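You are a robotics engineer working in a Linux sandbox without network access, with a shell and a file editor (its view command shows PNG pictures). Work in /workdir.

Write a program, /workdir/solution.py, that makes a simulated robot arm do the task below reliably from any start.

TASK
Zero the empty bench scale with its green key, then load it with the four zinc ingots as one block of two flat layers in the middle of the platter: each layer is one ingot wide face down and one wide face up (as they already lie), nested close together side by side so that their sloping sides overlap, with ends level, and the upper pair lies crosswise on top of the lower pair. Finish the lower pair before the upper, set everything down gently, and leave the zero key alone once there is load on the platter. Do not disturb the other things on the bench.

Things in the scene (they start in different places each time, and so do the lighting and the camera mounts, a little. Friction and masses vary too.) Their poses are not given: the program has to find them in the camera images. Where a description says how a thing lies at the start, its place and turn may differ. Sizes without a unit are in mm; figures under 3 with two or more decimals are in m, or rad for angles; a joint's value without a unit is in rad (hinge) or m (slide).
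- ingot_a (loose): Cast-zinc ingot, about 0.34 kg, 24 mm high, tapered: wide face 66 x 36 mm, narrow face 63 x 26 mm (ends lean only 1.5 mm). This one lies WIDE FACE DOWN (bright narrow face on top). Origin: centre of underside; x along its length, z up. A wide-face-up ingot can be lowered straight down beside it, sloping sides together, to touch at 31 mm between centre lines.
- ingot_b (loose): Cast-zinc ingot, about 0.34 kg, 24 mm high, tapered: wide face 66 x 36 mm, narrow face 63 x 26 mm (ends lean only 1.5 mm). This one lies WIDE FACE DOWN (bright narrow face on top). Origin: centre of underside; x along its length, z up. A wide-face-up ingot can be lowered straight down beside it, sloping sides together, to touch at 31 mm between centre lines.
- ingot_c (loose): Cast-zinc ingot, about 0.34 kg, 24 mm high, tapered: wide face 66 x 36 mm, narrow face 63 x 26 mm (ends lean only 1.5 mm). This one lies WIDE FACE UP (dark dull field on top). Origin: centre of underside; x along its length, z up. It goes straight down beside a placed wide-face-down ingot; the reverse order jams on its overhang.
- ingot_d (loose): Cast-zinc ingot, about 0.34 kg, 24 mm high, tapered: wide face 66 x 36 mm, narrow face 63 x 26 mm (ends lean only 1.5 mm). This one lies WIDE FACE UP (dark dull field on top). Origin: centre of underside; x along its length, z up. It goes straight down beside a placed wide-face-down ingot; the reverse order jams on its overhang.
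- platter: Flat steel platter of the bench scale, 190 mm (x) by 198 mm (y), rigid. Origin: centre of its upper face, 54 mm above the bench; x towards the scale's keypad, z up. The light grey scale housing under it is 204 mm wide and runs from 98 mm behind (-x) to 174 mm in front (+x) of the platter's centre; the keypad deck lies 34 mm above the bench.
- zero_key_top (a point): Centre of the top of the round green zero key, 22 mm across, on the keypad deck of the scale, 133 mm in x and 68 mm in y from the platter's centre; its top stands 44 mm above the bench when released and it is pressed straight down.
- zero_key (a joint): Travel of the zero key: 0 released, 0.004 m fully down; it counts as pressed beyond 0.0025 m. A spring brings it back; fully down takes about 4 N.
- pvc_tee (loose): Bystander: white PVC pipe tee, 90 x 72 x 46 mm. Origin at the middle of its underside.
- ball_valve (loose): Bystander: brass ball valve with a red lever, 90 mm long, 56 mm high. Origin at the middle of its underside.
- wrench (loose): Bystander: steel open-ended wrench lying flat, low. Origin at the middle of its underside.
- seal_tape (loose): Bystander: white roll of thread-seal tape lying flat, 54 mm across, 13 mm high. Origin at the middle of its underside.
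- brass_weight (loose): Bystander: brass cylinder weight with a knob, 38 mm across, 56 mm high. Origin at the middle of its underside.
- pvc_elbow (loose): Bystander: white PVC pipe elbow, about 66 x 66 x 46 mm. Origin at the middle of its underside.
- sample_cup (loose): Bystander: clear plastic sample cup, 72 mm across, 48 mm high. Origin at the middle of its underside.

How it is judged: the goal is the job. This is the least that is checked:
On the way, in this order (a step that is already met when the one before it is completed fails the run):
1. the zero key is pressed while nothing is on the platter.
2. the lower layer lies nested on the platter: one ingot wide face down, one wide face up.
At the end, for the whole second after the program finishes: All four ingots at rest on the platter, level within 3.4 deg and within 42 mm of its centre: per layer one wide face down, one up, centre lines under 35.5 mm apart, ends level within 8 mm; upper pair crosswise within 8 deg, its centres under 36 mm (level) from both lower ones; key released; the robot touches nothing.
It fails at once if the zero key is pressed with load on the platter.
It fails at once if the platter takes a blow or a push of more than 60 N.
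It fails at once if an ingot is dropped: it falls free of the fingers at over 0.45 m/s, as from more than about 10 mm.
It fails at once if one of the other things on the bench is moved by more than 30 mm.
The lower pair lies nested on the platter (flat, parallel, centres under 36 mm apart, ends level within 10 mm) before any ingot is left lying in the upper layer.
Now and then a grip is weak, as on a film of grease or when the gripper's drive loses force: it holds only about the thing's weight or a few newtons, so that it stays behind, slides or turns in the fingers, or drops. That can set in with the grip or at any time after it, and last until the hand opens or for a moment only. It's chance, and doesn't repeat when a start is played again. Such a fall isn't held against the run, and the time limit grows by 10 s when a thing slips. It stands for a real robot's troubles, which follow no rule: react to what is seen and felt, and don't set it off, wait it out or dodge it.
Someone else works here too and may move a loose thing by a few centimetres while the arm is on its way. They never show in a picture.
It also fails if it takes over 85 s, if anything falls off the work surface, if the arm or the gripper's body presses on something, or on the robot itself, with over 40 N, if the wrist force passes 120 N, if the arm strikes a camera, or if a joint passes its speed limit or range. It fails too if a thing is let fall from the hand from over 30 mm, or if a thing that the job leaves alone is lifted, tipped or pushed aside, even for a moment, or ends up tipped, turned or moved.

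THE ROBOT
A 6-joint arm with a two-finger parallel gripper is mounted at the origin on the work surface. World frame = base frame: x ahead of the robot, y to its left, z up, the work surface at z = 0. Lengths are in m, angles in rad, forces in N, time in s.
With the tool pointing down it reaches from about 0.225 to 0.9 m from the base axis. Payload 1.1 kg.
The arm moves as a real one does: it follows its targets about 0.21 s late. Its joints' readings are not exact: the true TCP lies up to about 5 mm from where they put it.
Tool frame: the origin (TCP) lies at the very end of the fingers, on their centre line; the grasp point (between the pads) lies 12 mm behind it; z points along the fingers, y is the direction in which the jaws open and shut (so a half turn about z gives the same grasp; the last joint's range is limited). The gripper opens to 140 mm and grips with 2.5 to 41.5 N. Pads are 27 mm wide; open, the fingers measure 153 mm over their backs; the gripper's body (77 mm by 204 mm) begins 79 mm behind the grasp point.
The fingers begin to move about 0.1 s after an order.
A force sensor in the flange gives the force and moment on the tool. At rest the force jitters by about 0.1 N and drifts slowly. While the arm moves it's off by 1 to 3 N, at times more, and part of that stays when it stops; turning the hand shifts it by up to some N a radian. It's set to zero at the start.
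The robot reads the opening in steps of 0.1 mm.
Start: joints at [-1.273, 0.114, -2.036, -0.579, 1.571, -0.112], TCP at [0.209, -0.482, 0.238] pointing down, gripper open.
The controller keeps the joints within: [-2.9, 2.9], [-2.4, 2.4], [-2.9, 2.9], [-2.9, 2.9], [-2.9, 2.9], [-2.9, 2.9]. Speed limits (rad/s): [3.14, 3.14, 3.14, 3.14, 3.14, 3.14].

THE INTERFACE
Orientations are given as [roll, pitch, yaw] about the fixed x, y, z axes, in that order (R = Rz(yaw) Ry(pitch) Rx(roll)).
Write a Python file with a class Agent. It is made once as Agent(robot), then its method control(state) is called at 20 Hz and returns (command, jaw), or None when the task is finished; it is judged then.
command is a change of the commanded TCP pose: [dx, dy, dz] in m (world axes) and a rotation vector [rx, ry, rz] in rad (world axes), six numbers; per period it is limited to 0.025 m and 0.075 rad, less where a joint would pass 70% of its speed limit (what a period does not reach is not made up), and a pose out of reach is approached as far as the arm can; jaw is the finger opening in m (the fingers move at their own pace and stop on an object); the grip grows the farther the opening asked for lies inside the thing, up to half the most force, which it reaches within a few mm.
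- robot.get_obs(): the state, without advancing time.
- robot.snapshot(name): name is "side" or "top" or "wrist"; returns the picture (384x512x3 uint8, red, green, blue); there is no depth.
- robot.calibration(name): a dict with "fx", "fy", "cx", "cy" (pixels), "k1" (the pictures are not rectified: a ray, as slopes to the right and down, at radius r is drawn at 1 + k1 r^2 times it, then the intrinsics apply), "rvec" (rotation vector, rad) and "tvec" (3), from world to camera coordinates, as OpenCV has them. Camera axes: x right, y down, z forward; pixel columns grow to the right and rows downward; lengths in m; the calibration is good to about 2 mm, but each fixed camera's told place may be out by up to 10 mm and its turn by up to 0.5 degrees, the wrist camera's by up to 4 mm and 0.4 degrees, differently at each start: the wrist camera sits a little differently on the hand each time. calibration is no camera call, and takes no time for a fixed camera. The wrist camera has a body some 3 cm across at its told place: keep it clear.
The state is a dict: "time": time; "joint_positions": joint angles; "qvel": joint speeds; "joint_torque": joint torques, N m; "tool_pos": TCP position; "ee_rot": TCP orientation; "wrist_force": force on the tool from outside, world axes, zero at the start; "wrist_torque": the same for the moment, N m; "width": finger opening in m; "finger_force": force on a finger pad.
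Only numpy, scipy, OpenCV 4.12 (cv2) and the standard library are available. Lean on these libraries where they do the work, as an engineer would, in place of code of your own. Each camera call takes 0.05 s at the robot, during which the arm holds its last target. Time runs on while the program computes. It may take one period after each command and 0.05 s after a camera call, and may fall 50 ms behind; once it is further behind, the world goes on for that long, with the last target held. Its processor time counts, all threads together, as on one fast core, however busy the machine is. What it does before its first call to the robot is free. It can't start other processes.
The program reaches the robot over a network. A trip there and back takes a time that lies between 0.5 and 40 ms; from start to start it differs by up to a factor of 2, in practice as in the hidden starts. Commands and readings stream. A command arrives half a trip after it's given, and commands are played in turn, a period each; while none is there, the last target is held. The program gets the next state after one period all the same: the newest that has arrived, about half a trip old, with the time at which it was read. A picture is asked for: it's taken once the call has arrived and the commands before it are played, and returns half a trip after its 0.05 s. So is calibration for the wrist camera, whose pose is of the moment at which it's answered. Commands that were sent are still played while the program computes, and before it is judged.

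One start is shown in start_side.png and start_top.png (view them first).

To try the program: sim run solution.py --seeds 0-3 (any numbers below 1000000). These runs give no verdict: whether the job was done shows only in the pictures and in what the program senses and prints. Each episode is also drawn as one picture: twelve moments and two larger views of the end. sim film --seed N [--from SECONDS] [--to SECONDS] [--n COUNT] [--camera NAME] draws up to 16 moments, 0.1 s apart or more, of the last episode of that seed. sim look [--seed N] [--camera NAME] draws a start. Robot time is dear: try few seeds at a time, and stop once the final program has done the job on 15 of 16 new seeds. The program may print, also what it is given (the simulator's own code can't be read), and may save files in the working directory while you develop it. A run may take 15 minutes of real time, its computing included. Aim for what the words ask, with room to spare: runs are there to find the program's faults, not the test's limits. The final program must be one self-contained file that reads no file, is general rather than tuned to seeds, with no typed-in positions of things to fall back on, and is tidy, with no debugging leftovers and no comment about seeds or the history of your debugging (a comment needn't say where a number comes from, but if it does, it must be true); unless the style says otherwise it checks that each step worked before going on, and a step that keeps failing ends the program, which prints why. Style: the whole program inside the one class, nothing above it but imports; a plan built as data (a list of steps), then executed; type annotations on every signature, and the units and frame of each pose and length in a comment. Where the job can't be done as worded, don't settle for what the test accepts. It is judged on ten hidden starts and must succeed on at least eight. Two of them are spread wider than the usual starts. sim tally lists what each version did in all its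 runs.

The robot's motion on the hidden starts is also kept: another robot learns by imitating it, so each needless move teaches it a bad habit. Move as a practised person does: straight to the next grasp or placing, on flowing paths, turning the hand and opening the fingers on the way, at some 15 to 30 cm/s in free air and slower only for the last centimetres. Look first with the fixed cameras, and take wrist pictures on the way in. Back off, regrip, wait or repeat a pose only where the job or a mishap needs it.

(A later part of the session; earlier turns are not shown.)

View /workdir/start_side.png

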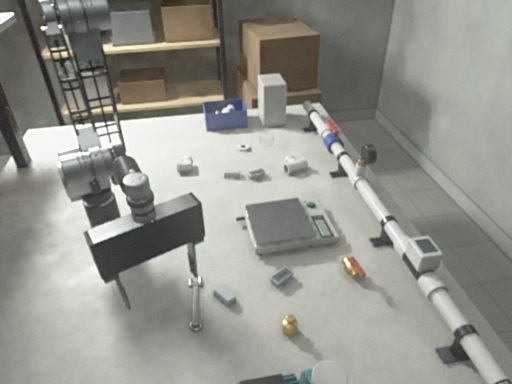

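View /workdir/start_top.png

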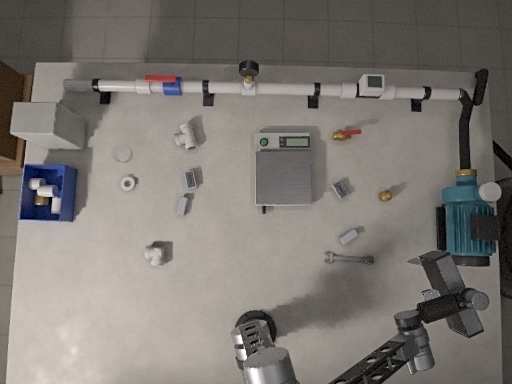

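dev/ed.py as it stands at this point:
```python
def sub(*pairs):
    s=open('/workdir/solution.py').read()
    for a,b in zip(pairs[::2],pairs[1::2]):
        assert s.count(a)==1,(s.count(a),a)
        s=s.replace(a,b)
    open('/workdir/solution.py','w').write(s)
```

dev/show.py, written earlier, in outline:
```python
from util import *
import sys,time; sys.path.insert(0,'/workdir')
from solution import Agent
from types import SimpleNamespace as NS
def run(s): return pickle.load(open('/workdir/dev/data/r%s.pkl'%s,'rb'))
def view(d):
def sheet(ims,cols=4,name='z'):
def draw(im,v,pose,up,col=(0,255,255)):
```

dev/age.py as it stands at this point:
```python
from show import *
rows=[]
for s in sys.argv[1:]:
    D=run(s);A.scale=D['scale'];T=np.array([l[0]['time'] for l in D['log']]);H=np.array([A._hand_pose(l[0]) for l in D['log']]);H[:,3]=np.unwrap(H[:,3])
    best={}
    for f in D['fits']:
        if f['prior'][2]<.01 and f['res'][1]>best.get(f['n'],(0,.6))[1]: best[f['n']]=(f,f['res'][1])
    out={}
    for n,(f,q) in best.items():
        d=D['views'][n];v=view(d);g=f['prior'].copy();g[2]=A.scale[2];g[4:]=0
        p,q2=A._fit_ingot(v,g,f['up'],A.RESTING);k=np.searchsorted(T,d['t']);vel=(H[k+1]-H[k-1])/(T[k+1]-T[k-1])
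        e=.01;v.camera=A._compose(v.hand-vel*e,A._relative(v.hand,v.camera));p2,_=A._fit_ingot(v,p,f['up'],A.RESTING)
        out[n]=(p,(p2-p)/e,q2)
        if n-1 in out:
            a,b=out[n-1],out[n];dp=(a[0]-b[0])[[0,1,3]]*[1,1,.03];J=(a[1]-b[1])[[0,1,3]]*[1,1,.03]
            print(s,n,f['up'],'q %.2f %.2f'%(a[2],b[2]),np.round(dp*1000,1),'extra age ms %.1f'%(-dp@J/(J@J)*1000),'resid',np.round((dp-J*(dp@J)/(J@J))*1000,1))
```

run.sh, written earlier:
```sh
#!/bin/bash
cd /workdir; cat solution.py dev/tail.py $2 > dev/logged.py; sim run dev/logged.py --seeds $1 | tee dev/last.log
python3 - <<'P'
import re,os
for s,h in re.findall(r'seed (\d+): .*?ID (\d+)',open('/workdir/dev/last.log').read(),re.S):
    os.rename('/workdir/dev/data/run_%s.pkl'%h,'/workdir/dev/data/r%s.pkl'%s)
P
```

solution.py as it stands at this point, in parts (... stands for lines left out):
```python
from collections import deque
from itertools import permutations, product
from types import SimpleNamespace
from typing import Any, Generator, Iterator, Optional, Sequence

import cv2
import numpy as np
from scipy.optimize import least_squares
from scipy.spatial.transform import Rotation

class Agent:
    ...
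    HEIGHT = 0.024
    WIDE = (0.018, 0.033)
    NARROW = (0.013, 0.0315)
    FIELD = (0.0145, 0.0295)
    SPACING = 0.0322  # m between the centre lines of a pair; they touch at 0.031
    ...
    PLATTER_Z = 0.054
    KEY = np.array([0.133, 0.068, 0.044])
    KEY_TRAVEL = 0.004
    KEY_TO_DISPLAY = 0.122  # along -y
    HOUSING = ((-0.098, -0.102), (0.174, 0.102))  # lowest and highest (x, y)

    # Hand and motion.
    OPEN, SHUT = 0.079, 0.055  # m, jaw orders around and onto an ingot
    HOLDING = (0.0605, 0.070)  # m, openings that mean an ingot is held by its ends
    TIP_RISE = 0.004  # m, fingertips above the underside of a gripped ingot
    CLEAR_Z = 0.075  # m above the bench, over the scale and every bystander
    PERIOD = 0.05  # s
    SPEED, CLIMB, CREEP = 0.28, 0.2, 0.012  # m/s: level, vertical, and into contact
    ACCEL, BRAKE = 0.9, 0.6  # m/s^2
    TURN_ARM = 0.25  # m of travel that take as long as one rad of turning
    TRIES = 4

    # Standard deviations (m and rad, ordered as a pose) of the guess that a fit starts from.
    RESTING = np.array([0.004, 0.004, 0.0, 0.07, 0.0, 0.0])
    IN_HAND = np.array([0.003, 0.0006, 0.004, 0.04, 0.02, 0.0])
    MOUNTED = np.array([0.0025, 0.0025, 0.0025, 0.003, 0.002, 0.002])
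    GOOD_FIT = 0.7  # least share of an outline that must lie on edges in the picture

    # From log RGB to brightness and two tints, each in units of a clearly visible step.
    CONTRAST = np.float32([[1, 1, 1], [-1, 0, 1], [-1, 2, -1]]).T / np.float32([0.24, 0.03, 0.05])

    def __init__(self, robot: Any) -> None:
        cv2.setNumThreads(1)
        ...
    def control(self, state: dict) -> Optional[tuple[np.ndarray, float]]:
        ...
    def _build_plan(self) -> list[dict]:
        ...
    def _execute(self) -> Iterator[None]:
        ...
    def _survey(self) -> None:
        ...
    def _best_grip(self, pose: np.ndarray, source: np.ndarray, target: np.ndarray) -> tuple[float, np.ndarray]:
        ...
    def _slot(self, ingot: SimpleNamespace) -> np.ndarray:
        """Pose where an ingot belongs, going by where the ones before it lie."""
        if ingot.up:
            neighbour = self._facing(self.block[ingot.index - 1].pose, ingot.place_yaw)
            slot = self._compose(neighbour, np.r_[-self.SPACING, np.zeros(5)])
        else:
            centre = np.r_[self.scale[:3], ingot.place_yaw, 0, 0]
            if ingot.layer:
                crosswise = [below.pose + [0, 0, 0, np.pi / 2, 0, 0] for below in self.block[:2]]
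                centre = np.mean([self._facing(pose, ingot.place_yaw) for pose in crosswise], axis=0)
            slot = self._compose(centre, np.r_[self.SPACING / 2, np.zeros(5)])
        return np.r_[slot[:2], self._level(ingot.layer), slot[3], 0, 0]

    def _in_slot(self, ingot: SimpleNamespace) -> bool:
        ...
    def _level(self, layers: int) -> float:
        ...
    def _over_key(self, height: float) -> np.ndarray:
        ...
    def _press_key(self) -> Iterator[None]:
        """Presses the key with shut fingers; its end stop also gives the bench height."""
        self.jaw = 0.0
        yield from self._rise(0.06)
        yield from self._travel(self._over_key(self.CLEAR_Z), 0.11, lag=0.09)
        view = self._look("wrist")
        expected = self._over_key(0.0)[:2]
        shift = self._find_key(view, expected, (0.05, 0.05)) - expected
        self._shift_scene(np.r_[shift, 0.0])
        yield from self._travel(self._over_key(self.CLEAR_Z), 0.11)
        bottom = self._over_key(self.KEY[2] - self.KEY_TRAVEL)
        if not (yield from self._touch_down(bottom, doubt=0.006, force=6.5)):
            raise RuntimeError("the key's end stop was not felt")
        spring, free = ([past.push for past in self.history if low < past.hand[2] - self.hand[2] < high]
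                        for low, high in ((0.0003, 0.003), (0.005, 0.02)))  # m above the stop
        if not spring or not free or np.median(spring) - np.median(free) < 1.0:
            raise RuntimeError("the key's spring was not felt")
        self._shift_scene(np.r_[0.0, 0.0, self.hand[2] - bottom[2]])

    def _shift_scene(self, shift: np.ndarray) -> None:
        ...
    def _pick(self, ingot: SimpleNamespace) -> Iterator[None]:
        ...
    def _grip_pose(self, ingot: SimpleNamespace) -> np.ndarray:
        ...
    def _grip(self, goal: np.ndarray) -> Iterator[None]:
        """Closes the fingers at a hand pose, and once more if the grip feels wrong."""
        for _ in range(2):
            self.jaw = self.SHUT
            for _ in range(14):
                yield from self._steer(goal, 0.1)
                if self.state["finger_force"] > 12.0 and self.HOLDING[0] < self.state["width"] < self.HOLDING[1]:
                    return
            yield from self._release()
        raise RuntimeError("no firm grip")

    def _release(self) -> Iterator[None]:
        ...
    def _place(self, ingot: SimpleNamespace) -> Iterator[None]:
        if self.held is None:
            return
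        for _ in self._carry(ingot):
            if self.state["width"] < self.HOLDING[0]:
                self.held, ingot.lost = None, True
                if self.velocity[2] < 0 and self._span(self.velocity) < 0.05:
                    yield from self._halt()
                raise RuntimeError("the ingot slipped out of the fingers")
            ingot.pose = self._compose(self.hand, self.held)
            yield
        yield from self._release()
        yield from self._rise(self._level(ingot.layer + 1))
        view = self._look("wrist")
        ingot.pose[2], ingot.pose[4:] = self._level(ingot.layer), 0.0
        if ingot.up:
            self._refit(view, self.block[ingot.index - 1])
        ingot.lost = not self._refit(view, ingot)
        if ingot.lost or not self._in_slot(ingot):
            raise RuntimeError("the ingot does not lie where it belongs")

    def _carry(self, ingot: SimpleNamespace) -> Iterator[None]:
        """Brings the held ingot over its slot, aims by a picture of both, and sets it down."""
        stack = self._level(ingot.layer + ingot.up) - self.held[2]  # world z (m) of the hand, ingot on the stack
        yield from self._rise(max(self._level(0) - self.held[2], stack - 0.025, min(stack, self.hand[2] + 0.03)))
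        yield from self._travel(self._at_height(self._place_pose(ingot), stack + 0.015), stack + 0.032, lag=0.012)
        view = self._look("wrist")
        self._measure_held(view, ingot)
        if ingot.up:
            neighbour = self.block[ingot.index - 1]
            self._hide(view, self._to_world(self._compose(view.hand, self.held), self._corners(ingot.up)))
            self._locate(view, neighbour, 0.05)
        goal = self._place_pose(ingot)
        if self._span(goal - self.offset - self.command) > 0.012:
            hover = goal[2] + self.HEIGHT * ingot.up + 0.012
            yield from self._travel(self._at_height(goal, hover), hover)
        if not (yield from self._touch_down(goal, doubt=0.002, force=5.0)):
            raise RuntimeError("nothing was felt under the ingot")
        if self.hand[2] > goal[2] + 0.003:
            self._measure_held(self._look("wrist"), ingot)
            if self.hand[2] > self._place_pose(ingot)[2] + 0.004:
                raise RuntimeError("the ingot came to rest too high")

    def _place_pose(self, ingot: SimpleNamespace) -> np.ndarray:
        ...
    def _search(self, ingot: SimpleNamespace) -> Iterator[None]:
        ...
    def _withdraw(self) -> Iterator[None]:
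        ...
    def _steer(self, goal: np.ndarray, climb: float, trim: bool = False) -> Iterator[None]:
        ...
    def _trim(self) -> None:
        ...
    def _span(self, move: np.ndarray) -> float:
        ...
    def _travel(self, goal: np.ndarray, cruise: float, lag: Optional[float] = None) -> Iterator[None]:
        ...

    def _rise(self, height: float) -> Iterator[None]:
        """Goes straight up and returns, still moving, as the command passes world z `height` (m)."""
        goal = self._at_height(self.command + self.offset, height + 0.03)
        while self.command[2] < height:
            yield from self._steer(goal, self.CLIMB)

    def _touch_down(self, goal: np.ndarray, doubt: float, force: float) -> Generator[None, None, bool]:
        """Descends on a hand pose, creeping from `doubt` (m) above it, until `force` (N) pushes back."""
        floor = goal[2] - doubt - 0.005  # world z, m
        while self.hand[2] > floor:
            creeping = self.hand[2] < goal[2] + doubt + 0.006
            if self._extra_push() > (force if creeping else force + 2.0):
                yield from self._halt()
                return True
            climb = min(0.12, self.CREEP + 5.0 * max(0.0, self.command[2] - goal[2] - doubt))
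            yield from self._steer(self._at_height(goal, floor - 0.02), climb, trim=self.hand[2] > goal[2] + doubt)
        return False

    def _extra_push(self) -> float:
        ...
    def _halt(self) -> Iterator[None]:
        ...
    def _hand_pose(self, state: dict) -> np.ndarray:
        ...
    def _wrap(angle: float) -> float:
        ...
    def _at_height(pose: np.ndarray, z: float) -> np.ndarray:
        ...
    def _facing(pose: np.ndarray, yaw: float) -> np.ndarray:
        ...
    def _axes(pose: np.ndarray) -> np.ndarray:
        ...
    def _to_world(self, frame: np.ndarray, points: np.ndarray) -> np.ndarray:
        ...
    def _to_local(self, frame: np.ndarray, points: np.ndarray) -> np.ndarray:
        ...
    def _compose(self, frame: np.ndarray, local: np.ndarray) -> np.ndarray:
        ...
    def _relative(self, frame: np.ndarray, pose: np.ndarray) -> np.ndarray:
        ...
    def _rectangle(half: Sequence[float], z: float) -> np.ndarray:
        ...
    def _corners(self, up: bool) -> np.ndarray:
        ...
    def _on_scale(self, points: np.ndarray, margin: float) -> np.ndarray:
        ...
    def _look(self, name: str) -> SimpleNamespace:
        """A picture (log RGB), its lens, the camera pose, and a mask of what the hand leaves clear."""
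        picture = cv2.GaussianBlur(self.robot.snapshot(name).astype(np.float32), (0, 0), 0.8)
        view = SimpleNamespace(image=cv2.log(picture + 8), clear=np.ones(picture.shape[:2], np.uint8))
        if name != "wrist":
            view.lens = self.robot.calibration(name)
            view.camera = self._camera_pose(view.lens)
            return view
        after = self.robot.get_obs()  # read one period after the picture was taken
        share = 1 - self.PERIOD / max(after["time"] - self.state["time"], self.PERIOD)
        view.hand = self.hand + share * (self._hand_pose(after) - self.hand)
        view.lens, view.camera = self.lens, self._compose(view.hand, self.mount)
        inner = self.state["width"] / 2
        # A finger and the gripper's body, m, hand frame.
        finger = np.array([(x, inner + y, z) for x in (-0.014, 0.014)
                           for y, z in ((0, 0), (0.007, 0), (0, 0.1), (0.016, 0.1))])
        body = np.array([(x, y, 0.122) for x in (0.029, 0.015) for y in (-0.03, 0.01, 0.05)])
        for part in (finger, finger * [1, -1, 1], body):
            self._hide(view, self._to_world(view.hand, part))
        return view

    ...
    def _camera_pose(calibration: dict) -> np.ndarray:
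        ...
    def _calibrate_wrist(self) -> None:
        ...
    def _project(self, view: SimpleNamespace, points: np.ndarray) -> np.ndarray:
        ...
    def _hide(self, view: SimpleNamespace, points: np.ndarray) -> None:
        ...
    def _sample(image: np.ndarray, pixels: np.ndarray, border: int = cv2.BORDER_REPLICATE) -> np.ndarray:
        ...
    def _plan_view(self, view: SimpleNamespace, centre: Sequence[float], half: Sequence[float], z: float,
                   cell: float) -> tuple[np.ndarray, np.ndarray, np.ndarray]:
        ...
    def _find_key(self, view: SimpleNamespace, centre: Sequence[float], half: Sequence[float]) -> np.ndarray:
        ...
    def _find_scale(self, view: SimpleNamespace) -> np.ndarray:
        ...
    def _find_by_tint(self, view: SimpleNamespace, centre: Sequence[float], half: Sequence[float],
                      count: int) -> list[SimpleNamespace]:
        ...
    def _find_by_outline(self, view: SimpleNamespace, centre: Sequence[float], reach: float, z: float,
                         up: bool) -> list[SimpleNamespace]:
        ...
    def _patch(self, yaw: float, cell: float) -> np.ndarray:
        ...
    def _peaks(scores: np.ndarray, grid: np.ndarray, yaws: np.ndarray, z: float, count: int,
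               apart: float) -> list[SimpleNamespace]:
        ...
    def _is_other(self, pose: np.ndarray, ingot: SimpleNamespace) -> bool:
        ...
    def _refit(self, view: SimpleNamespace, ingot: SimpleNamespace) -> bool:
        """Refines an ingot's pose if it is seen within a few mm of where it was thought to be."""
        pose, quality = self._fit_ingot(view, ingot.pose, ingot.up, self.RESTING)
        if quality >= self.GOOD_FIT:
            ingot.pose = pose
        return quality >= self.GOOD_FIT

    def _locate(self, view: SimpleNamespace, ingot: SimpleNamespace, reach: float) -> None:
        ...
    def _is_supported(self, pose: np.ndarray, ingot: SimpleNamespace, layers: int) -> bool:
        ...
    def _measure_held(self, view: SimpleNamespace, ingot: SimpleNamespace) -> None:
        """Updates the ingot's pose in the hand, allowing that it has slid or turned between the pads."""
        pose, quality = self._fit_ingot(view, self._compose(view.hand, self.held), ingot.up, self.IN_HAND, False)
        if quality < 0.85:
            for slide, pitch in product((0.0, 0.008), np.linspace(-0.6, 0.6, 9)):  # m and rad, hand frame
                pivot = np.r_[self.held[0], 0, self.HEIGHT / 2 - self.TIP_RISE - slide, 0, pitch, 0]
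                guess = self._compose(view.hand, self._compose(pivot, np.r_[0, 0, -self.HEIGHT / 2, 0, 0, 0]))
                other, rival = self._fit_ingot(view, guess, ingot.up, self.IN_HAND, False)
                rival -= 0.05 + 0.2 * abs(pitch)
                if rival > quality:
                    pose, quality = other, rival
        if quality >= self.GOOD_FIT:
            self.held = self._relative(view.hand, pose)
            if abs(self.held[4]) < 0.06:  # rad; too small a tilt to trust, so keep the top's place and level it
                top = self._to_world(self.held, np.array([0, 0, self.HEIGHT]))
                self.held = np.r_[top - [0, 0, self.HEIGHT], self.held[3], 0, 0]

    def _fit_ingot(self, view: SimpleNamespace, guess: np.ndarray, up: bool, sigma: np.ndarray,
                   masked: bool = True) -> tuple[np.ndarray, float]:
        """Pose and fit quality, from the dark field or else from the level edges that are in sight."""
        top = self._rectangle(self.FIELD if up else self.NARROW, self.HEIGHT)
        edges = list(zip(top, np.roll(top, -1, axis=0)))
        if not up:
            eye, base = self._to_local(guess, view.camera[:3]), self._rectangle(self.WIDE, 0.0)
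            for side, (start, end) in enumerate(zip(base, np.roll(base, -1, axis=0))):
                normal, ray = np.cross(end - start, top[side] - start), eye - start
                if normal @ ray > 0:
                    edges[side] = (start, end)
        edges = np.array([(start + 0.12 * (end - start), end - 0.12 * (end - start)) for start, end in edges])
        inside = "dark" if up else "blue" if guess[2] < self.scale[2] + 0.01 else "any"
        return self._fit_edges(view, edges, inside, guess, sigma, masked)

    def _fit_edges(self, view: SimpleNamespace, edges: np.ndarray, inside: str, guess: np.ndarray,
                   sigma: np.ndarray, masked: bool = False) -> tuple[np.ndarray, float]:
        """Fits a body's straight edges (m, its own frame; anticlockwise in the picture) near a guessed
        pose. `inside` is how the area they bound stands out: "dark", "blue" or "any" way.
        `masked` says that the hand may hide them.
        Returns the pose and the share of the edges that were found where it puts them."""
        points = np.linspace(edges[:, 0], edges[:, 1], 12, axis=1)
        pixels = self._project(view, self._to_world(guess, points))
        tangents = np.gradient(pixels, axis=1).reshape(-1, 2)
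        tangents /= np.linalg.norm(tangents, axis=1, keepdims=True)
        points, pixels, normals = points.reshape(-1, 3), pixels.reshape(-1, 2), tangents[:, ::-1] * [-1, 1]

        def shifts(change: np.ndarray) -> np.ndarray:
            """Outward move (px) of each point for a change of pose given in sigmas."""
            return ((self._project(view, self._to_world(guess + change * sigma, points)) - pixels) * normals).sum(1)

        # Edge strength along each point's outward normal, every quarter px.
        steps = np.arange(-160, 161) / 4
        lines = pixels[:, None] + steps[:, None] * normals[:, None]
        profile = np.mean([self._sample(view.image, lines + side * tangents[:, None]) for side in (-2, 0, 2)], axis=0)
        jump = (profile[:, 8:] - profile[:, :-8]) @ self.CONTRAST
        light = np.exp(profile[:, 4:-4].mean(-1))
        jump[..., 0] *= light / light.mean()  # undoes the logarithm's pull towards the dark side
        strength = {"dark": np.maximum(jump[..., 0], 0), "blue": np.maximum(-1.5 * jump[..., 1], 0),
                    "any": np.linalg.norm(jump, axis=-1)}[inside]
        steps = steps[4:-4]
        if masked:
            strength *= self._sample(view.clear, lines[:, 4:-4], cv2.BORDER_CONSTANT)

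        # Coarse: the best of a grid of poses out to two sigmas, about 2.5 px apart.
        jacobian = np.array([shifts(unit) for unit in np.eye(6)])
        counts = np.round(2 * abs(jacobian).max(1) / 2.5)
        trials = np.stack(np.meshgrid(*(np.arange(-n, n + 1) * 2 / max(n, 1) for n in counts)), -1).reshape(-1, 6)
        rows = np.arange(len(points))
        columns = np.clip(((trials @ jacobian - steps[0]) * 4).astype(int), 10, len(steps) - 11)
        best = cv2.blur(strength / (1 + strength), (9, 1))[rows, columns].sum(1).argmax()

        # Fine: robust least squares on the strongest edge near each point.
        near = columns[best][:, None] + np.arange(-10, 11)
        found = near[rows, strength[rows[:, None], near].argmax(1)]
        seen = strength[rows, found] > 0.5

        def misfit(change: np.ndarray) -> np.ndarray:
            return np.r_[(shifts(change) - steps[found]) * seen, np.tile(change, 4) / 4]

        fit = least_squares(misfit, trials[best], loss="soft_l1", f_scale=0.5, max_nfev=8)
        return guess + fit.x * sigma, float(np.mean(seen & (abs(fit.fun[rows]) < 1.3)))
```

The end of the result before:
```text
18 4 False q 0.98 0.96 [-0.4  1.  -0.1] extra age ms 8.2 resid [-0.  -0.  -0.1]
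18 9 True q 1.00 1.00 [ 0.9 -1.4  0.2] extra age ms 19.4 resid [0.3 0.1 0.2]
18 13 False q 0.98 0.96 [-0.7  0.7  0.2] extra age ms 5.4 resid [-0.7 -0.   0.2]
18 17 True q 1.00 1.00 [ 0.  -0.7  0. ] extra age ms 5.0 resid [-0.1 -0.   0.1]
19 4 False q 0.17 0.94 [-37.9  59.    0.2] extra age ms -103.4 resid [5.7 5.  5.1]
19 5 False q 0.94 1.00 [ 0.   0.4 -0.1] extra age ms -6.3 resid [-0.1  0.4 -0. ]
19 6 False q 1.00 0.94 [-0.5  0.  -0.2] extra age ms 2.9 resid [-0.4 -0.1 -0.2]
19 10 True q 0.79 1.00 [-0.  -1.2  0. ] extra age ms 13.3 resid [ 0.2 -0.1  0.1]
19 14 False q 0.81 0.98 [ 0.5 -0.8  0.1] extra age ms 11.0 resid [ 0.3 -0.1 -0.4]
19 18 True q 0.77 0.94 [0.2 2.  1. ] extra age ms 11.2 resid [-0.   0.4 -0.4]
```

```bash
cd /workdir/dev; python3 - <<'E'
from ed import sub
sub("""        after = self.robot.get_obs()  # read one period after the picture was taken
        share = 1 - self.PERIOD / max(after["time"] - self.state["time"], self.PERIOD)
""","""        after = self.robot.get_obs()
        share = 1 - self.PICTURE_AGE / max(after["time"] - self.state["time"], self.PERIOD)
""",
"    GOOD_FIT = 0.7 ","    PICTURE_AGE = 0.06  # s from a picture to the state read just after it\n    GOOD_FIT = 0.7 ",
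"Any, Generator","Any, Callable, Generator",
"""        return self._fit_edges(view, edges, inside, guess, sigma, masked)""",
"""        pose, quality = self._fit_edges(view, edges, inside, guess, sigma, masked)
        if quality > 0.5 and self._span(pose - guess) > 0.003:
            pose, quality = self._fit_edges(view, edges, inside, pose, sigma / 3, masked)
        return pose, quality""",
"self._touch_down(bottom, doubt","self._touch_down(lambda: bottom, doubt",
"self._touch_down(goal, doubt=0.002, force=5.0)","self._touch_down(lambda: self._place_pose(ingot), doubt=0.002, force=5.0)",
"        if self.hand[2] > goal[2] + 0.003:\n","        if self.hand[2] > self._place_pose(ingot)[2] + 0.003:\n",
"""    def _touch_down(self, goal: np.ndarray, doubt: float, force: float) -> Generator[None, None, bool]:
        \"\"\"Descends on a hand pose, creeping from `doubt` (m) above it, until `force` (N) pushes back.\"\"\"
        floor = goal[2] - doubt - 0.005  # world z, m
        while self.hand[2] > floor:
""","""    def _touch_down(self, aim: Callable[[], np.ndarray], doubt: float, force: float) -> Generator[None, None, bool]:
        \"\"\"Descends on the hand pose that `aim` gives, creeping from `doubt` (m) above it.
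        Returns whether something pushed back with `force` (N).\"\"\"
        while self.hand[2] > (goal := aim())[2] - doubt - 0.005:
""",
"self._at_height(goal, floor - 0.02)","self._at_height(goal, goal[2] - 0.03)",
"""        for _ in self._carry(ingot):
""","""        width = self.state["width"]
        for _ in self._carry(ingot):
""",
"""            ingot.pose = self._compose(self.hand, self.held)
""","""            if not ingot.up and self.state["finger_force"] > self.FIRM:
                # The fingertips close in on the leaning ends as this kind slides down between them.
                self.held[2] += (self.state["width"] - width) / 2 * self.HEIGHT / (self.WIDE[1] - self.NARROW[1])
                width = self.state["width"]
            ingot.pose = self._compose(self.hand, self.held)
""",
'self.state["finger_force"] > 12.0','self.state["finger_force"] > self.FIRM',
"    TIP_RISE =","    FIRM = 12.0  # N on a pad\n    TIP_RISE =",
"        if quality < 0.85:\n","        if quality < 0.78:\n")
E
cat > summ.py <<'E'
from show import *
for s in sys.argv[1:]:
    D=run(s);B=D['block']
    w=[(round(st['time'],1),round(st['width']*1000,1)) for st,*_ in D['log'] if st['finger_force']>1 and st['width']>.05]
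    r=lambda a,b,y=0:np.round(A._relative(a,A._facing(b+[0,0,0,y,0,0],a[3]))[[0,1,3]]*1000,1)
    print(s,'z0 %.1f'%(D['scale'][2]*1000),'low',r(B[0].pose,B[1].pose),'up',r(B[2].pose,B[3].pose),'cross',r(B[1].pose,B[3].pose,np.pi/2),'maxFz %.0f'%max(l[0]['wrist_force'][2] for l in D['log'] if l[0]['time']>6.5),'q6 %.2f'%max(abs(l[0]['joint_positions'][5]) for l in D['log']))
    print('   w',[b for a,b in zip([(0,0)]+w,w) if abs(a[1]-b[1])>.2 or b[0]-a[0]>.5])
    q={}
    for f in D['fits']: k=(f['n'],f['up']);q[k]=max(q.get(k,0),f['res'][1])
    print('   q',' '.join('%d%s%d'%(k[0],'dU'[k[1]],v*100) for k,v in q.items()))
E
cd ..; dev/run.sh 0-5; cd dev; python3 summ.py 0 1 2 3 4 5
```

```text
seed 0: ran (36.55 s, 0.23 s of it while the program computed)
  peaks (forces smoothed over 0.04 s; joint_speed as a share of its limit): {'wrist_N': 18.2, 'joint_speed': 0.32}
  printed:
    ID 49058
    18.6 s, place lower ingot, wide face up: the ingot does not lie where it belongs
    Done: centre lines 31.1 mm apart below, 32.6 mm above.
seed 1: ran (33.83 s, 0.14 s of it while the program computed)
  peaks (forces smoothed over 0.04 s; joint_speed as a share of its limit): {'wrist_N': 18.5, 'joint_speed': 0.38}
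  printed:
    ID 86617
    Done: centre lines 31.8 mm apart below, 33.2 mm above.
seed 2: ran (34.62 s, 0.18 s of it while the program computed)
  peaks (forces smoothed over 0.04 s; joint_speed as a share of its limit): {'wrist_N': 18.73, 'joint_speed': 0.49}; upsets: ['ingot_a was moved 19 mm at 1.4 s']
  printed:
    ID 40650
    20.3 s, place upper ingot, wide face down: the ingot slipped out of the fingers
    Done: centre lines 32.0 mm apart below, 32.0 mm above.
seed 3: ran (33.17 s, 0.14 s of it while the program computed)
  peaks (forces smoothed over 0.04 s; joint_speed as a share of its limit): {'wrist_N': 20.87, 'joint_speed': 0.39}; upsets: ['ingot_a was moved 25 mm at 2.7 s']
  printed:
    ID 40275
    Done: centre lines 30.4 mm apart below, 33.3 mm above.
seed 4: ran (33.14 s, 0.11 s of it while the program computed)
  peaks (forces smoothed over 0.04 s; joint_speed as a share of its limit): {'wrist_N': 23.68, 'joint_speed': 0.41}
  printed:
    ID 42085
    Done: centre lines 31.1 mm apart below, 31.7 mm above.
seed 5: ran (32.94 s, 0.12 s of it while the program computed)
  peaks (forces smoothed over 0.04 s; joint_speed as a share of its limit): {'wrist_N': 18.86, 'joint_speed': 0.29}
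  printed:
    ID 95520
    Done: centre lines 31.2 mm apart below, 32.6 mm above.
seed 0 drawn, picture: /workdir/pics/film_35_0.png
seed 1 drawn, picture: /workdir/pics/film_35_1.png
seed 2 drawn, picture: /workdir/pics/film_35_2.png
seed 3 drawn, picture: /workdir/pics/film_35_3.png
seed 4 drawn, picture: /workdir/pics/film_35_4.png
seed 5 drawn, picture: /workdir/pics/film_35_5.png
6 run
0 z0 -2.1 low [-31.1   0.7  -6.6] up [-32.6   3.4   7.9] cross [20.8 15.5 10.7] maxFz 10 q6 1.73
   w [(7.3, 64.7), (14.2, 65.4), (20.2, 65.4), (25.7, 64.7), (31.4, 65.4)]
   q 3d70 4d72 5d91 6d97 7U100 8U100 9U100 9d81 10d70 10U100 11U100 12U100 13U100 13d77 14d72 14U100 15d100 16d100 17d97 18d91 19U100 20U100 21U100 21d93 22d100 22U100
1 z0 -2.0 low [-31.8  -0.7   5.4] up [-33.2  -1.1  -5.8] cross [ 18.2 -16.8  -7.9] maxFz 11 q6 1.81
   w [(8.2, 64.7), (15.3, 65.4), (22.2, 64.7), (28.4, 65.4)]
   q 3d81 4d93 5d100 6d91 7U100 8U100 9U100 9d100 10d95 10U100 11d83 12d95 13d89 14d89 15U100 16U100 17U100 17d97 18d89 18U100
2 z0 -2.0 low [-32.   -0.1   1.4] up [-32.   -1.4   4.2] cross [ 19.  -16.1   8.4] maxFz 11 q6 2.28
   w [(7.4, 64.7), (13.0, 65.4), (19.9, 64.7), (20.2, 64.4), (20.2, 63.8), (20.3, 62.9), (22.5, 64.7), (29.0, 65.4)]
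   q 3d85 4d89 5d97 6d81 7U100 8U100 9U100 9d95 10d89 10U100 11d100 12d91 13d100 13U0 14d97 15d100 16d100 17d95 18U100 19U100 20U100 20d97 21d85 21U100
3 z0 -2.0 low [-30.4   0.4 -13.7] up [-33.3  -0.9  -8.9] cross [ 18.2 -17.3  11.6] maxFz 10 q6 2.31
   w [(7.4, 64.7), (14.3, 65.4), (21.3, 64.7), (23.2, 64.5), (23.2, 63.9), (27.9, 65.4)]
   q 3d95 4d95 5d83 6d85 7U100 8U100 9U100 9d72 10d81 10U100 11d87 12d83 13d97 14d83 15U100 16U100 17U100 17d97 18d97 18U100
4 z0 -1.9 low [-31.1   0.3  -0.1] up [-31.7  -1.8   5.2] cross [ 18.2 -15.1  -8.1] maxFz 12 q6 1.40
   w [(7.9, 64.7), (14.8, 65.4), (21.7, 64.7), (27.8, 65.4)]
   q 3d70 4d85 5d85 6d77 7U100 8U100 9U100 9d89 10d47 10U100 11d97 12d91 13d100 14d87 15U100 16U100 17U100 17d95 18d95 18U100
5 z0 -2.1 low [-31.2   0.7   0.1] up [-32.6   0.7 -12.9] cross [ 17.9  15.9 -10.2] maxFz 8 q6 1.66
   w [(8.0, 64.7), (14.5, 65.4), (21.1, 64.7), (27.5, 65.4)]
   q 3d100 4d95 5d97 6d89 7U97 8U100 9U100 9d100 10d97 10U100 11d97 12d87 13d93 14d91 15U100 16U100 17U97 17d91 18d93 18U100
```

```bash
cd /workdir/dev; cat > zoom.py <<'E'
from show import *
def crop(s,n,poses=None):
    D=run(s);d=D['views'][n];v=view(d)
    F=[f for f in D['fits'] if f['n']==n and not f['up']] or [f for f in D['fits'] if f['n']==n];f=max(F,key=lambda f:f['res'][1]);p=f['res'][0] if poses is None else poses
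    px=A._project(v,A._to_world(p,A._corners(f['up'])));x,y=np.clip(px.mean(0)-[83,62],0,[346,260]).astype(int)
    im=cv2.resize(np.clip((d['raw'][y:y+124,x:x+166,::-1]-30.)*1.6,0,255).astype('u1'),None,fx=3,fy=3,interpolation=cv2.INTER_CUBIC)
    q=(px-[x,y]+.5)*3-.5
    for r,c in((q[:4],(0,0,255)),(q[4:],(0,200,0))):
        for a,b in zip(r,np.roll(r,-1,0)):
            for t in np.linspace(.1,.9,5): cv2.circle(im,tuple(int(z) for z in (a+t*(b-a))*16),16,c,-1,cv2.LINE_AA,4)
    cv2.putText(im,'%s/%d q%.2f'%(s,n,f['res'][1]),(5,20),0,.6,(0,0,0));return im
if __name__=='__main__': sheet([crop(a.split('/')[0],int(a.split('/')[1])) for a in sys.argv[1:]],3)
E
python3 zoom.py 0/3 0/4 4/3 0/9 0/10 0/14 4/6 4/10 3/9 3/10 2/6 3/5; python3 -c "
from show import *
fits(0)" | cut -c1-160|head -20
```

View /workdir/pics/z.png

```text
3 5.9 D [519.8 174.3  -2.1  18.8] q0.67 d [ 1.  -1.   0.  18.8  0.   0. ] hand [-15.1  20.2 -99.3  42.2]
3 5.9 D [519.8 174.2  -2.1  18.4] q0.71 d [-2.  -1.2  0.  18.4  0.   0. ] hand [-15.1  20.1 -99.3  41.8]
3 5.9 D [516.6 215.6  -2.1 135.5] q0.15 d [   4.    -0.2    0.  -213.6    0.     0. ] hand [-19.3  61.4 -99.3 158.8]
4 6.3 D [519.2 175.9  -2.1  11.8] q0.73 d [-0.6  1.8  0.  -6.6  0.   0. ] hand [ -2.5   2.9 -71.2   1.6]
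5 9.1 D [ 534.9  -86.4   72.3 -250.5] q0.92 d [ 0.5 -0.3  0.  -4.8 20.3 -0. ] hand [ 0.7 -0.3 -5.4 -4.7]
6 10.5 D [ 536.7  -95.3   51.9 -254.9] q0.98 d [ 0.7 -0.   0.  -1.1  0.   0. ] hand [ 3.1 -0.3 -6.5 -5.8]
7 12.8 U [  460.1   435.1    -2.1 -1057.7] q1.00 d [ -2.4  -0.5   0.  -10.5   0.    0. ] hand [ -28.3   10.1 -102.8  -53.2]
8 13.1 U [  460.1   435.3    -2.1 -1064.7] q1.00 d [-0.2  0.1  0.  -7.   0.   0. ] hand [ -3.2   0.1 -74.3 -13.6]
9 16.9 U [ 504.   -78.3   97.6 -260.8] q1.00 d [  0.1  -0.9   0.1   8.3 -14.7   0. ] hand [ 0.2 -0.9 -5.2  8.4]
9 16.9 D [ 530.1  -92.6   51.9 -262.6] q0.69 d [-7.1  0.9  0.  -7.7  0.   0. ] hand [ 29.   -7.8 -51.    6.6]
9 16.9 D [ 530.1  -92.7   51.9 -263.1] q0.67 d [ -7.8   0.    0.  -53.6   0.    0. ] hand [ 29.   -7.8 -51.    6.2]
9 16.9 D [ 546.4  -96.6   51.9 -237. ] q0.62 d [  -3.5    1.3    0.  -132.3    0.     0. ] hand [ 45.8  -7.3 -51.   32.2]
9 16.9 D [ 536.8  -94.4   51.9 -260.1] q0.73 d [ -0.6   8.    0.  -50.7   0.    0. ] hand [ 35.9  -7.7 -51.    9.1]
9 16.9 D [ 537.1  -94.5   51.9 -249.2] q0.81 d [ -0.9  -8.5   0.  -39.8   0.    0. ] hand [ 36.2  -7.7 -51.   20. ]
10 18.6 D [ 533.9  -94.6   51.9 -251.7] q0.71 d [-3.1 -0.9  0.  -2.5  0.   0. ] hand [30.  -2.1 -6.7  5.6]
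10 18.6 U [ 507.4  -86.3   51.9 -251.1] q1.00 d [ 0.9  0.1  0.  -1.8  0.   0. ] hand [ 2.3 -0.8 -6.7  6.2]
11 19.1 U [ 507.4  -86.2   51.9 -254.2] q1.00 d [ 0.1  0.1  0.  -3.   0.   0. ] hand [ -0.7  -0.6 -49.4  -3.5]
12 19.2 U [ 507.4  -86.1   51.9 -251.9] q1.00 d [-0.1  0.1  0.   2.3  0.   0. ] hand [ -0.4  -0.4 -54.2  -1.7]
13 20.7 U [ 504.3  -86.7   84.  -246. ] q1.00 d [  0.1  -0.9   0.1   5.2 -12.1   0. ] hand [-0.  -0.9 -5.5  5.8]
13 20.7 D [ 529.9  -93.4   51.9 -266. ] q0.77 d [ -4.1   0.1   0.  -14.3   0.    0. ] hand [ 26.3  -1.  -37.6 -14.3]
```

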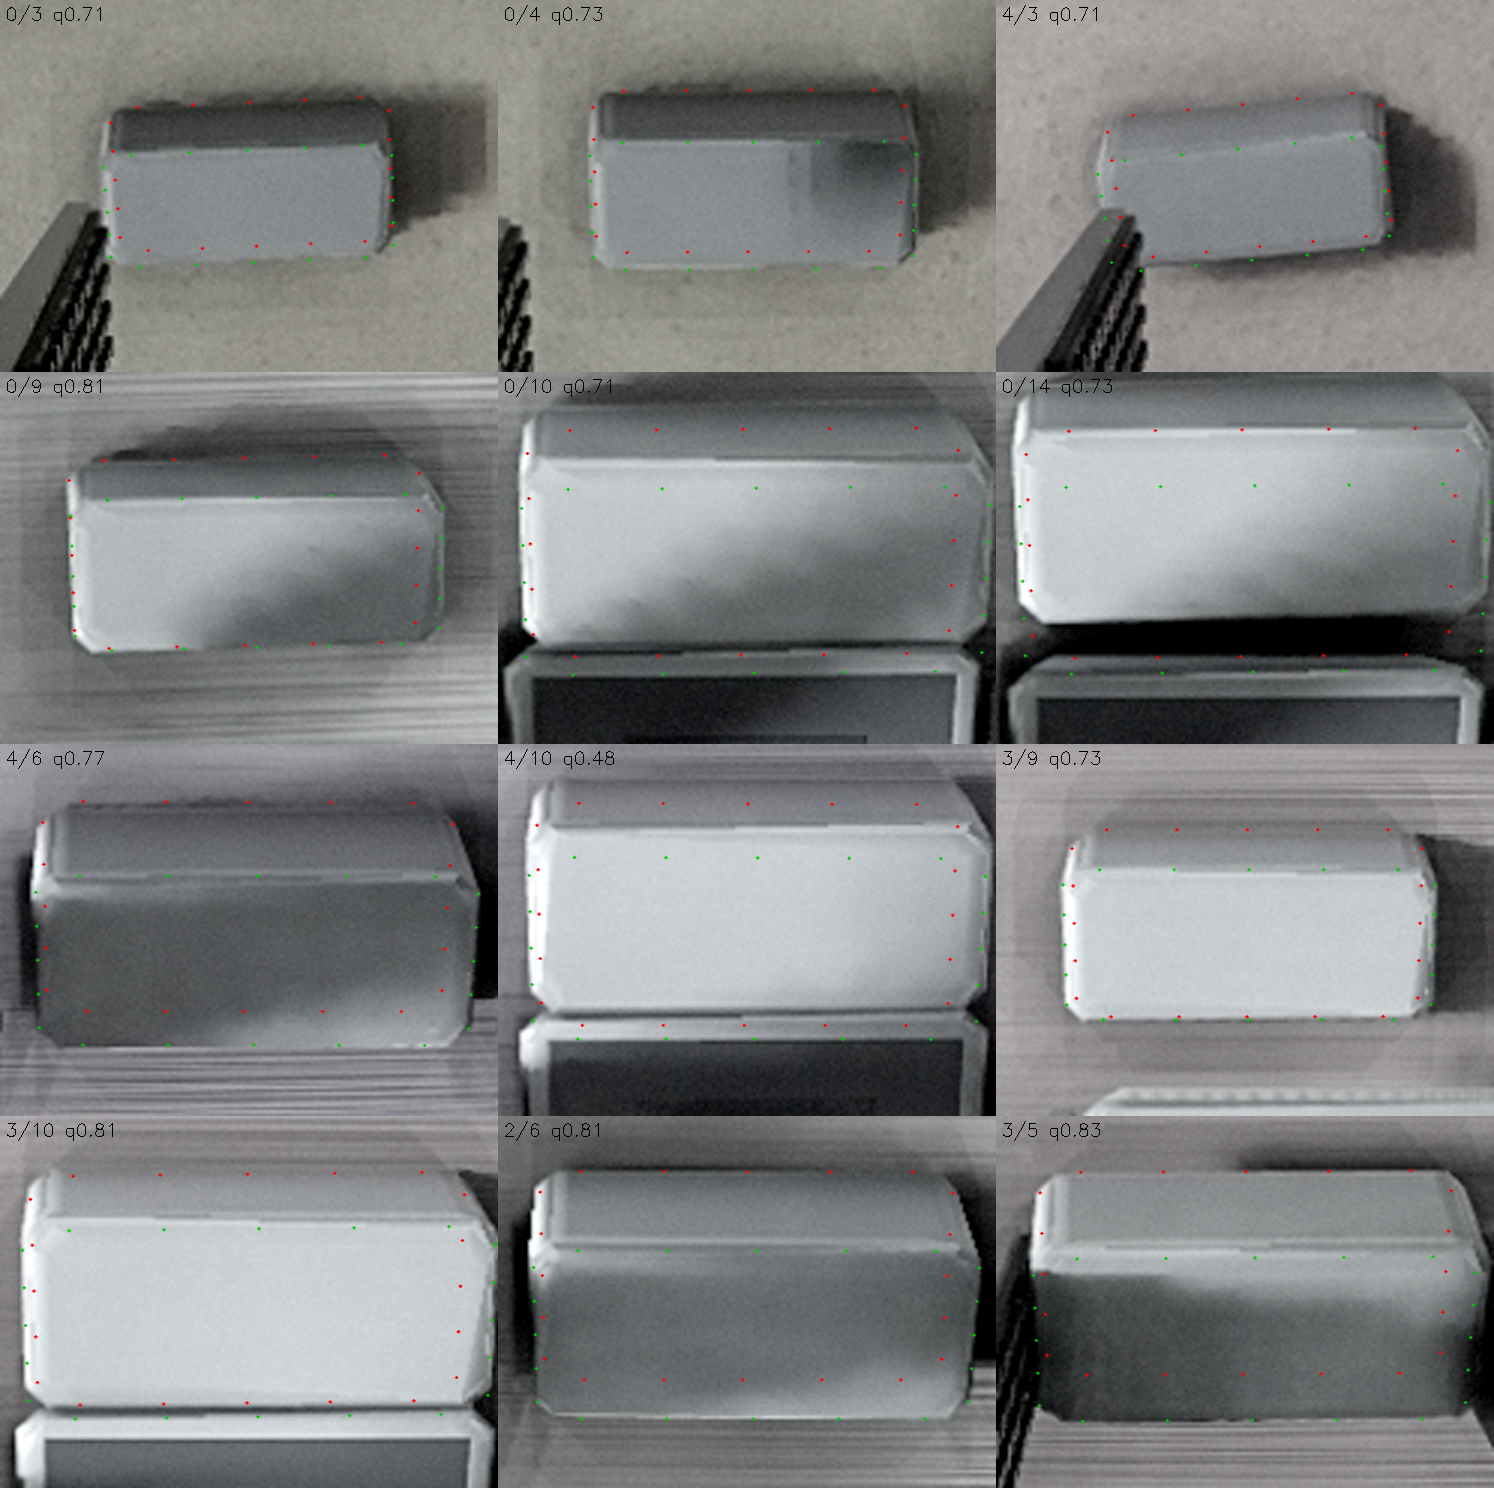

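```bash
cd /workdir/dev; python3 - <<'E'
from ed import sub
sub("""        edges = list(zip(top, np.roll(top, -1, axis=0)))
""","""        edges = list(zip(top, np.roll(top, -1, axis=0)))
        inside = "dark" if up else "blue" if guess[2] < self.scale[2] + 0.01 else "any"
""",
"""                if normal @ ray > 0:
                    edges[side] = (start, end)
""","""                facing = normal @ ray / np.linalg.norm(normal) / np.linalg.norm(ray)
                if facing > 0.15 and inside == "any":  # the crease above a side shows in brightness only
                    edges.append((start, end))
                elif facing > 0:
                    edges[side] = (start, end)
""",
"""        inside = "dark" if up else "blue" if guess[2] < self.scale[2] + 0.01 else "any"
        pose, quality""","        pose, quality",
"""        if masked:
            strength *= self._sample(view.clear, lines[:, 4:-4], cv2.BORDER_CONSTANT)
""","""        clear = self._sample(view.clear | np.uint8(not masked), lines[:, 4:-4], cv2.BORDER_CONSTANT)
        strength *= clear
""",
"""        best = cv2.blur(strength / (1 + strength), (9, 1))[rows, columns].sum(1).argmax()
""","""        support = cv2.blur(cv2.dilate(strength / (1 + strength), np.ones((1, 7))), (7, 1))
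        best = (support[rows, columns].mean(1) - 0.01 * (trials ** 2).sum(1)).argmax()
""",
"""        return guess + fit.x * sigma, float(np.mean(seen & (abs(fit.fun[rows]) < 1.3)))""",
"""        in_sight = max(clear[rows, columns[best]].sum(), 0.8 * len(rows))
        return guess + fit.x * sigma, float(np.sum(seen & (abs(fit.fun[rows]) < 1.6)) / in_sight)""",
"the share of the edges that were found","the share of the visible edges that were found",
"""        if ingot.up:
            self._refit(view, self.block[ingot.index - 1])
        ingot.lost = not self._refit(view, ingot)
""","""        ingot.lost = not self._refit(view, ingot)
        if ingot.up:
            self._hide(view, self._to_world(ingot.pose, self._rectangle(np.subtract(self.WIDE, 0.001), self.HEIGHT)))
            self._refit(view, self.block[ingot.index - 1])
""",
"""        pose, quality = self._fit_ingot(view, ingot.pose, ingot.up, self.RESTING)
""","""        sigma = self.RESTING if ingot.pose[2] < self._level(0) / 2 else self.RESTING / 2.5
        pose, quality = self._fit_ingot(view, ingot.pose, ingot.up, sigma)
""")
E
cat > stress.py <<'E'
from show import *
rng=np.random.default_rng(0)
for s in sys.argv[1:]:
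    D=run(s);A.scale=D['scale'];out=''
    for L in(0,1):
        z=A._level(L);ns=sorted({f['n'] for f in D['fits'] if not f['up'] and abs(f['prior'][2]-z)<.003 and len(f['a'])==1})[:3];ref=None
        for n in ns:
            v=view(D['views'][n]);v.clear=v.clear.copy()
            if ref is None: g=[f for f in D['fits'] if f['n']==n][0]['prior'].copy();g[2]=z;g[4:]=0;ref=A._fit_ingot(v,g,False,A.RESTING/2.5)[0]
            for f in D['fits']:
                if f['n']==n and f['up'] and len(f['a'])==1: A._hide(v,A._to_world(f['res'][0],A._rectangle(np.subtract(A.WIDE,.001),.024)))
            p,q=A._fit_ingot(v,ref,False,A.RESTING/2.5);bad=[];
            for k in range(12):
                p2,q2=A._fit_ingot(v,p+A.RESTING*rng.uniform(-1.3,1.3,6),False,A.RESTING)
                if np.linalg.norm((p2-p)[:2])>.001: bad.append(int(q2*100))
            e=A._relative(ref,p)*1000;out+=' | %d q%d %.1f %.1f %d %s'%(n,q*100,e[0],e[1],e[3],bad or '')
    print(s,out)
E
python3 stress.py 0 1 2 3 4 5 18 19; python3 age.py 0 1 2 3 4 5
```

```text
0  | 6 q95 -0.0 -0.1 0  | 9 q90 0.1 0.8 -3  | 10 q80 0.6 -0.0 -19  | 18 q93 -0.0 -0.0 0  | 21 q95 0.6 -0.1 -10 [96, 95, 91, 90, 91, 83, 88, 95, 93, 88, 86] | 22 q93 0.7 0.3 -5 
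1  | 6 q83 0.0 -0.0 1  | 9 q90 -0.2 -0.2 4  | 10 q93 0.9 0.1 -2  | 14 q100 0.0 0.0 2  | 17 q100 -0.1 0.2 -2  | 18 q93 0.6 -0.1 -1 
2  | 6 q78 0.0 0.1 -2  | 9 q96 0.7 0.3 11  | 10 q96 1.4 0.5 8  | 17 q107 -0.0 0.0 -1  | 20 q98 0.9 0.5 6  | 21 q91 0.4 0.1 2 
3  | 6 q91 0.0 -0.0 0  | 9 q75 0.1 0.3 -4  | 10 q78 1.2 0.2 -5  | 14 q80 0.0 -0.0 1  | 17 q95 -0.0 0.6 11  | 18 q63 -0.5 -0.1 15 [86, 88]
4  | 6 q81 0.0 0.0 2  | 9 q96 -0.4 0.2 23  | 10 q90 0.1 0.4 32  | 14 q87 -0.0 -0.0 -1  | 17 q95 0.5 0.4 1  | 18 q96 0.2 0.2 -1 
5  | 6 q91 0.0 -0.0 0  | 9 q88 0.4 1.0 -10  | 10 q80 1.1 0.3 -21  | 14 q95 -0.0 0.0 0  | 17 q90 -0.2 -1.0 -5  | 18 q95 0.3 -0.3 -2 
18  | 7 q90 0.0 0.0 -1  | 10 q86 1.0 0.6 11  | 11 q81 1.2 0.2 -1  | 15 q93 0.0 0.1 1  | 18 q98 0.9 0.4 -16  | 19 q93 0.8 0.3 -1 
19  | 8 q85 -0.0 -0.0 1  | 11 q86 0.8 1.2 -10  | 12 q78 2.1 0.4 -2  | 16 q78 0.1 0.0 -3  | 19 q76 -0.1 0.2 2  | 20 q61 -0.7 -0.2 21 [78, 76]
0 4 False q 0.79 0.98 [ 0.7 -1.8  0.2] extra age ms -12.3 resid [-0.4 -0.4  0.6]
0 8 True q 1.00 1.00 [ 0.  -0.2  0.2] extra age ms -1.7 resid [-0.  -0.   0.2]
0 16 False q 1.00 1.00 [-0.2  0.9 -0.2] extra age ms -8.0 resid [ 0.1  0.2 -0.4]
0 20 True q 1.00 1.00 [1.2 0.8 0.1] extra age ms -10.6 resid [ 0.2 -0.2 -0. ]
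1 4 False q 0.95 0.98 [ 0.9 -1.2  0. ] extra age ms -9.0 resid [-0.2 -0.8 -0.2]
1 8 True q 1.00 1.00 [0.6 1.4 0. ] extra age ms -10.6 resid [-0.  0. -0.]
1 12 False q 0.98 1.00 [-0.5 -1.1 -0.2] extra age ms -10.0 resid [-0.   0.  -0.2]
1 16 True q 1.00 1.00 [ 0.   1.5 -0.1] extra age ms -10.7 resid [ 0.3  0.1 -0.2]
2 4 False q 1.02 1.00 [-0.2 -0.7 -0.3] extra age ms -4.3 resid [-0.5 -0.2 -0.3]
2 8 True q 1.00 1.00 [-0.1  1.1 -0.2] extra age ms -7.3 resid [ 0.3  0.1 -0.1]
2 12 False q 1.00 0.94 [ 1.   0.5 -0.2] extra age ms -8.8 resid [ 0.8 -0.2  0. ]
2 13 False q 0.94 1.00 [ 0.9 -0.6  0.1] extra age ms 9.6 resid [ 0.7 -0.8 -0. ]
2 14 False q 1.00 0.98 [-0.1 -0.1  0.1] extra age ms -1.7 resid [-0.1 -0.   0. ]
2 15 False q 0.98 1.00 [-0.1  0.5 -0.1] extra age ms -9.6 resid [-0.  0.  0.]
2 19 True q 1.00 1.00 [ 0.   0.4 -0. ] extra age ms 3.3 resid [0.1 0.  0. ]
3 4 False q 0.98 1.00 [-0.6 -0.2  0.1] extra age ms -1.2 resid [-0.6 -0.1  0.1]
3 8 True q 1.00 1.00 [-0.   1.7 -0.3] extra age ms -10.0 resid [-0.1 -0.  -0.2]
3 12 False q 0.98 0.92 [ 0.5 -1.  -0. ] extra age ms -9.2 resid [-0.2 -0.2  0.1]
3 16 True q 1.00 1.00 [-0.2  1.6  0.1] extra age ms -11.2 resid [-0.3  0.   0.2]
4 4 False q 0.94 0.96 [ 0.4 -1.   0. ] extra age ms -7.9 resid [-0.2 -0.2  0.1]
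4 8 True q 1.00 1.00 [-0.3  1.5 -0.1] extra age ms -12.4 resid [-0.3 -0.  -0.1]
4 12 False q 1.00 1.00 [ 0.3  0.3 -0.1] extra age ms -0.9 resid [ 0.3  0.2 -0.1]
4 16 True q 1.00 1.00 [-0.9 -0.9 -0.2] extra age ms -10.7 resid [-0.   0.  -0.2]
5 4 False q 1.00 0.96 [ 0.9  1.3 -0. ] extra age ms -11.5 resid [ 0.3 -0.1 -0.1]
5 8 True q 1.00 1.00 [ 0.1 -2.4  0. ] extra age ms -17.4 resid [-0.3 -0.1  0.1]
5 12 False q 1.00 0.96 [0.2 0.9 0. ] extra age ms -7.7 resid [-0.1  0.  -0.1]
5 16 True q 1.00 1.00 [ 0.7 -1.2 -0.2] extra age ms -8.8 resid [-0.2 -0.1 -0.1]
```

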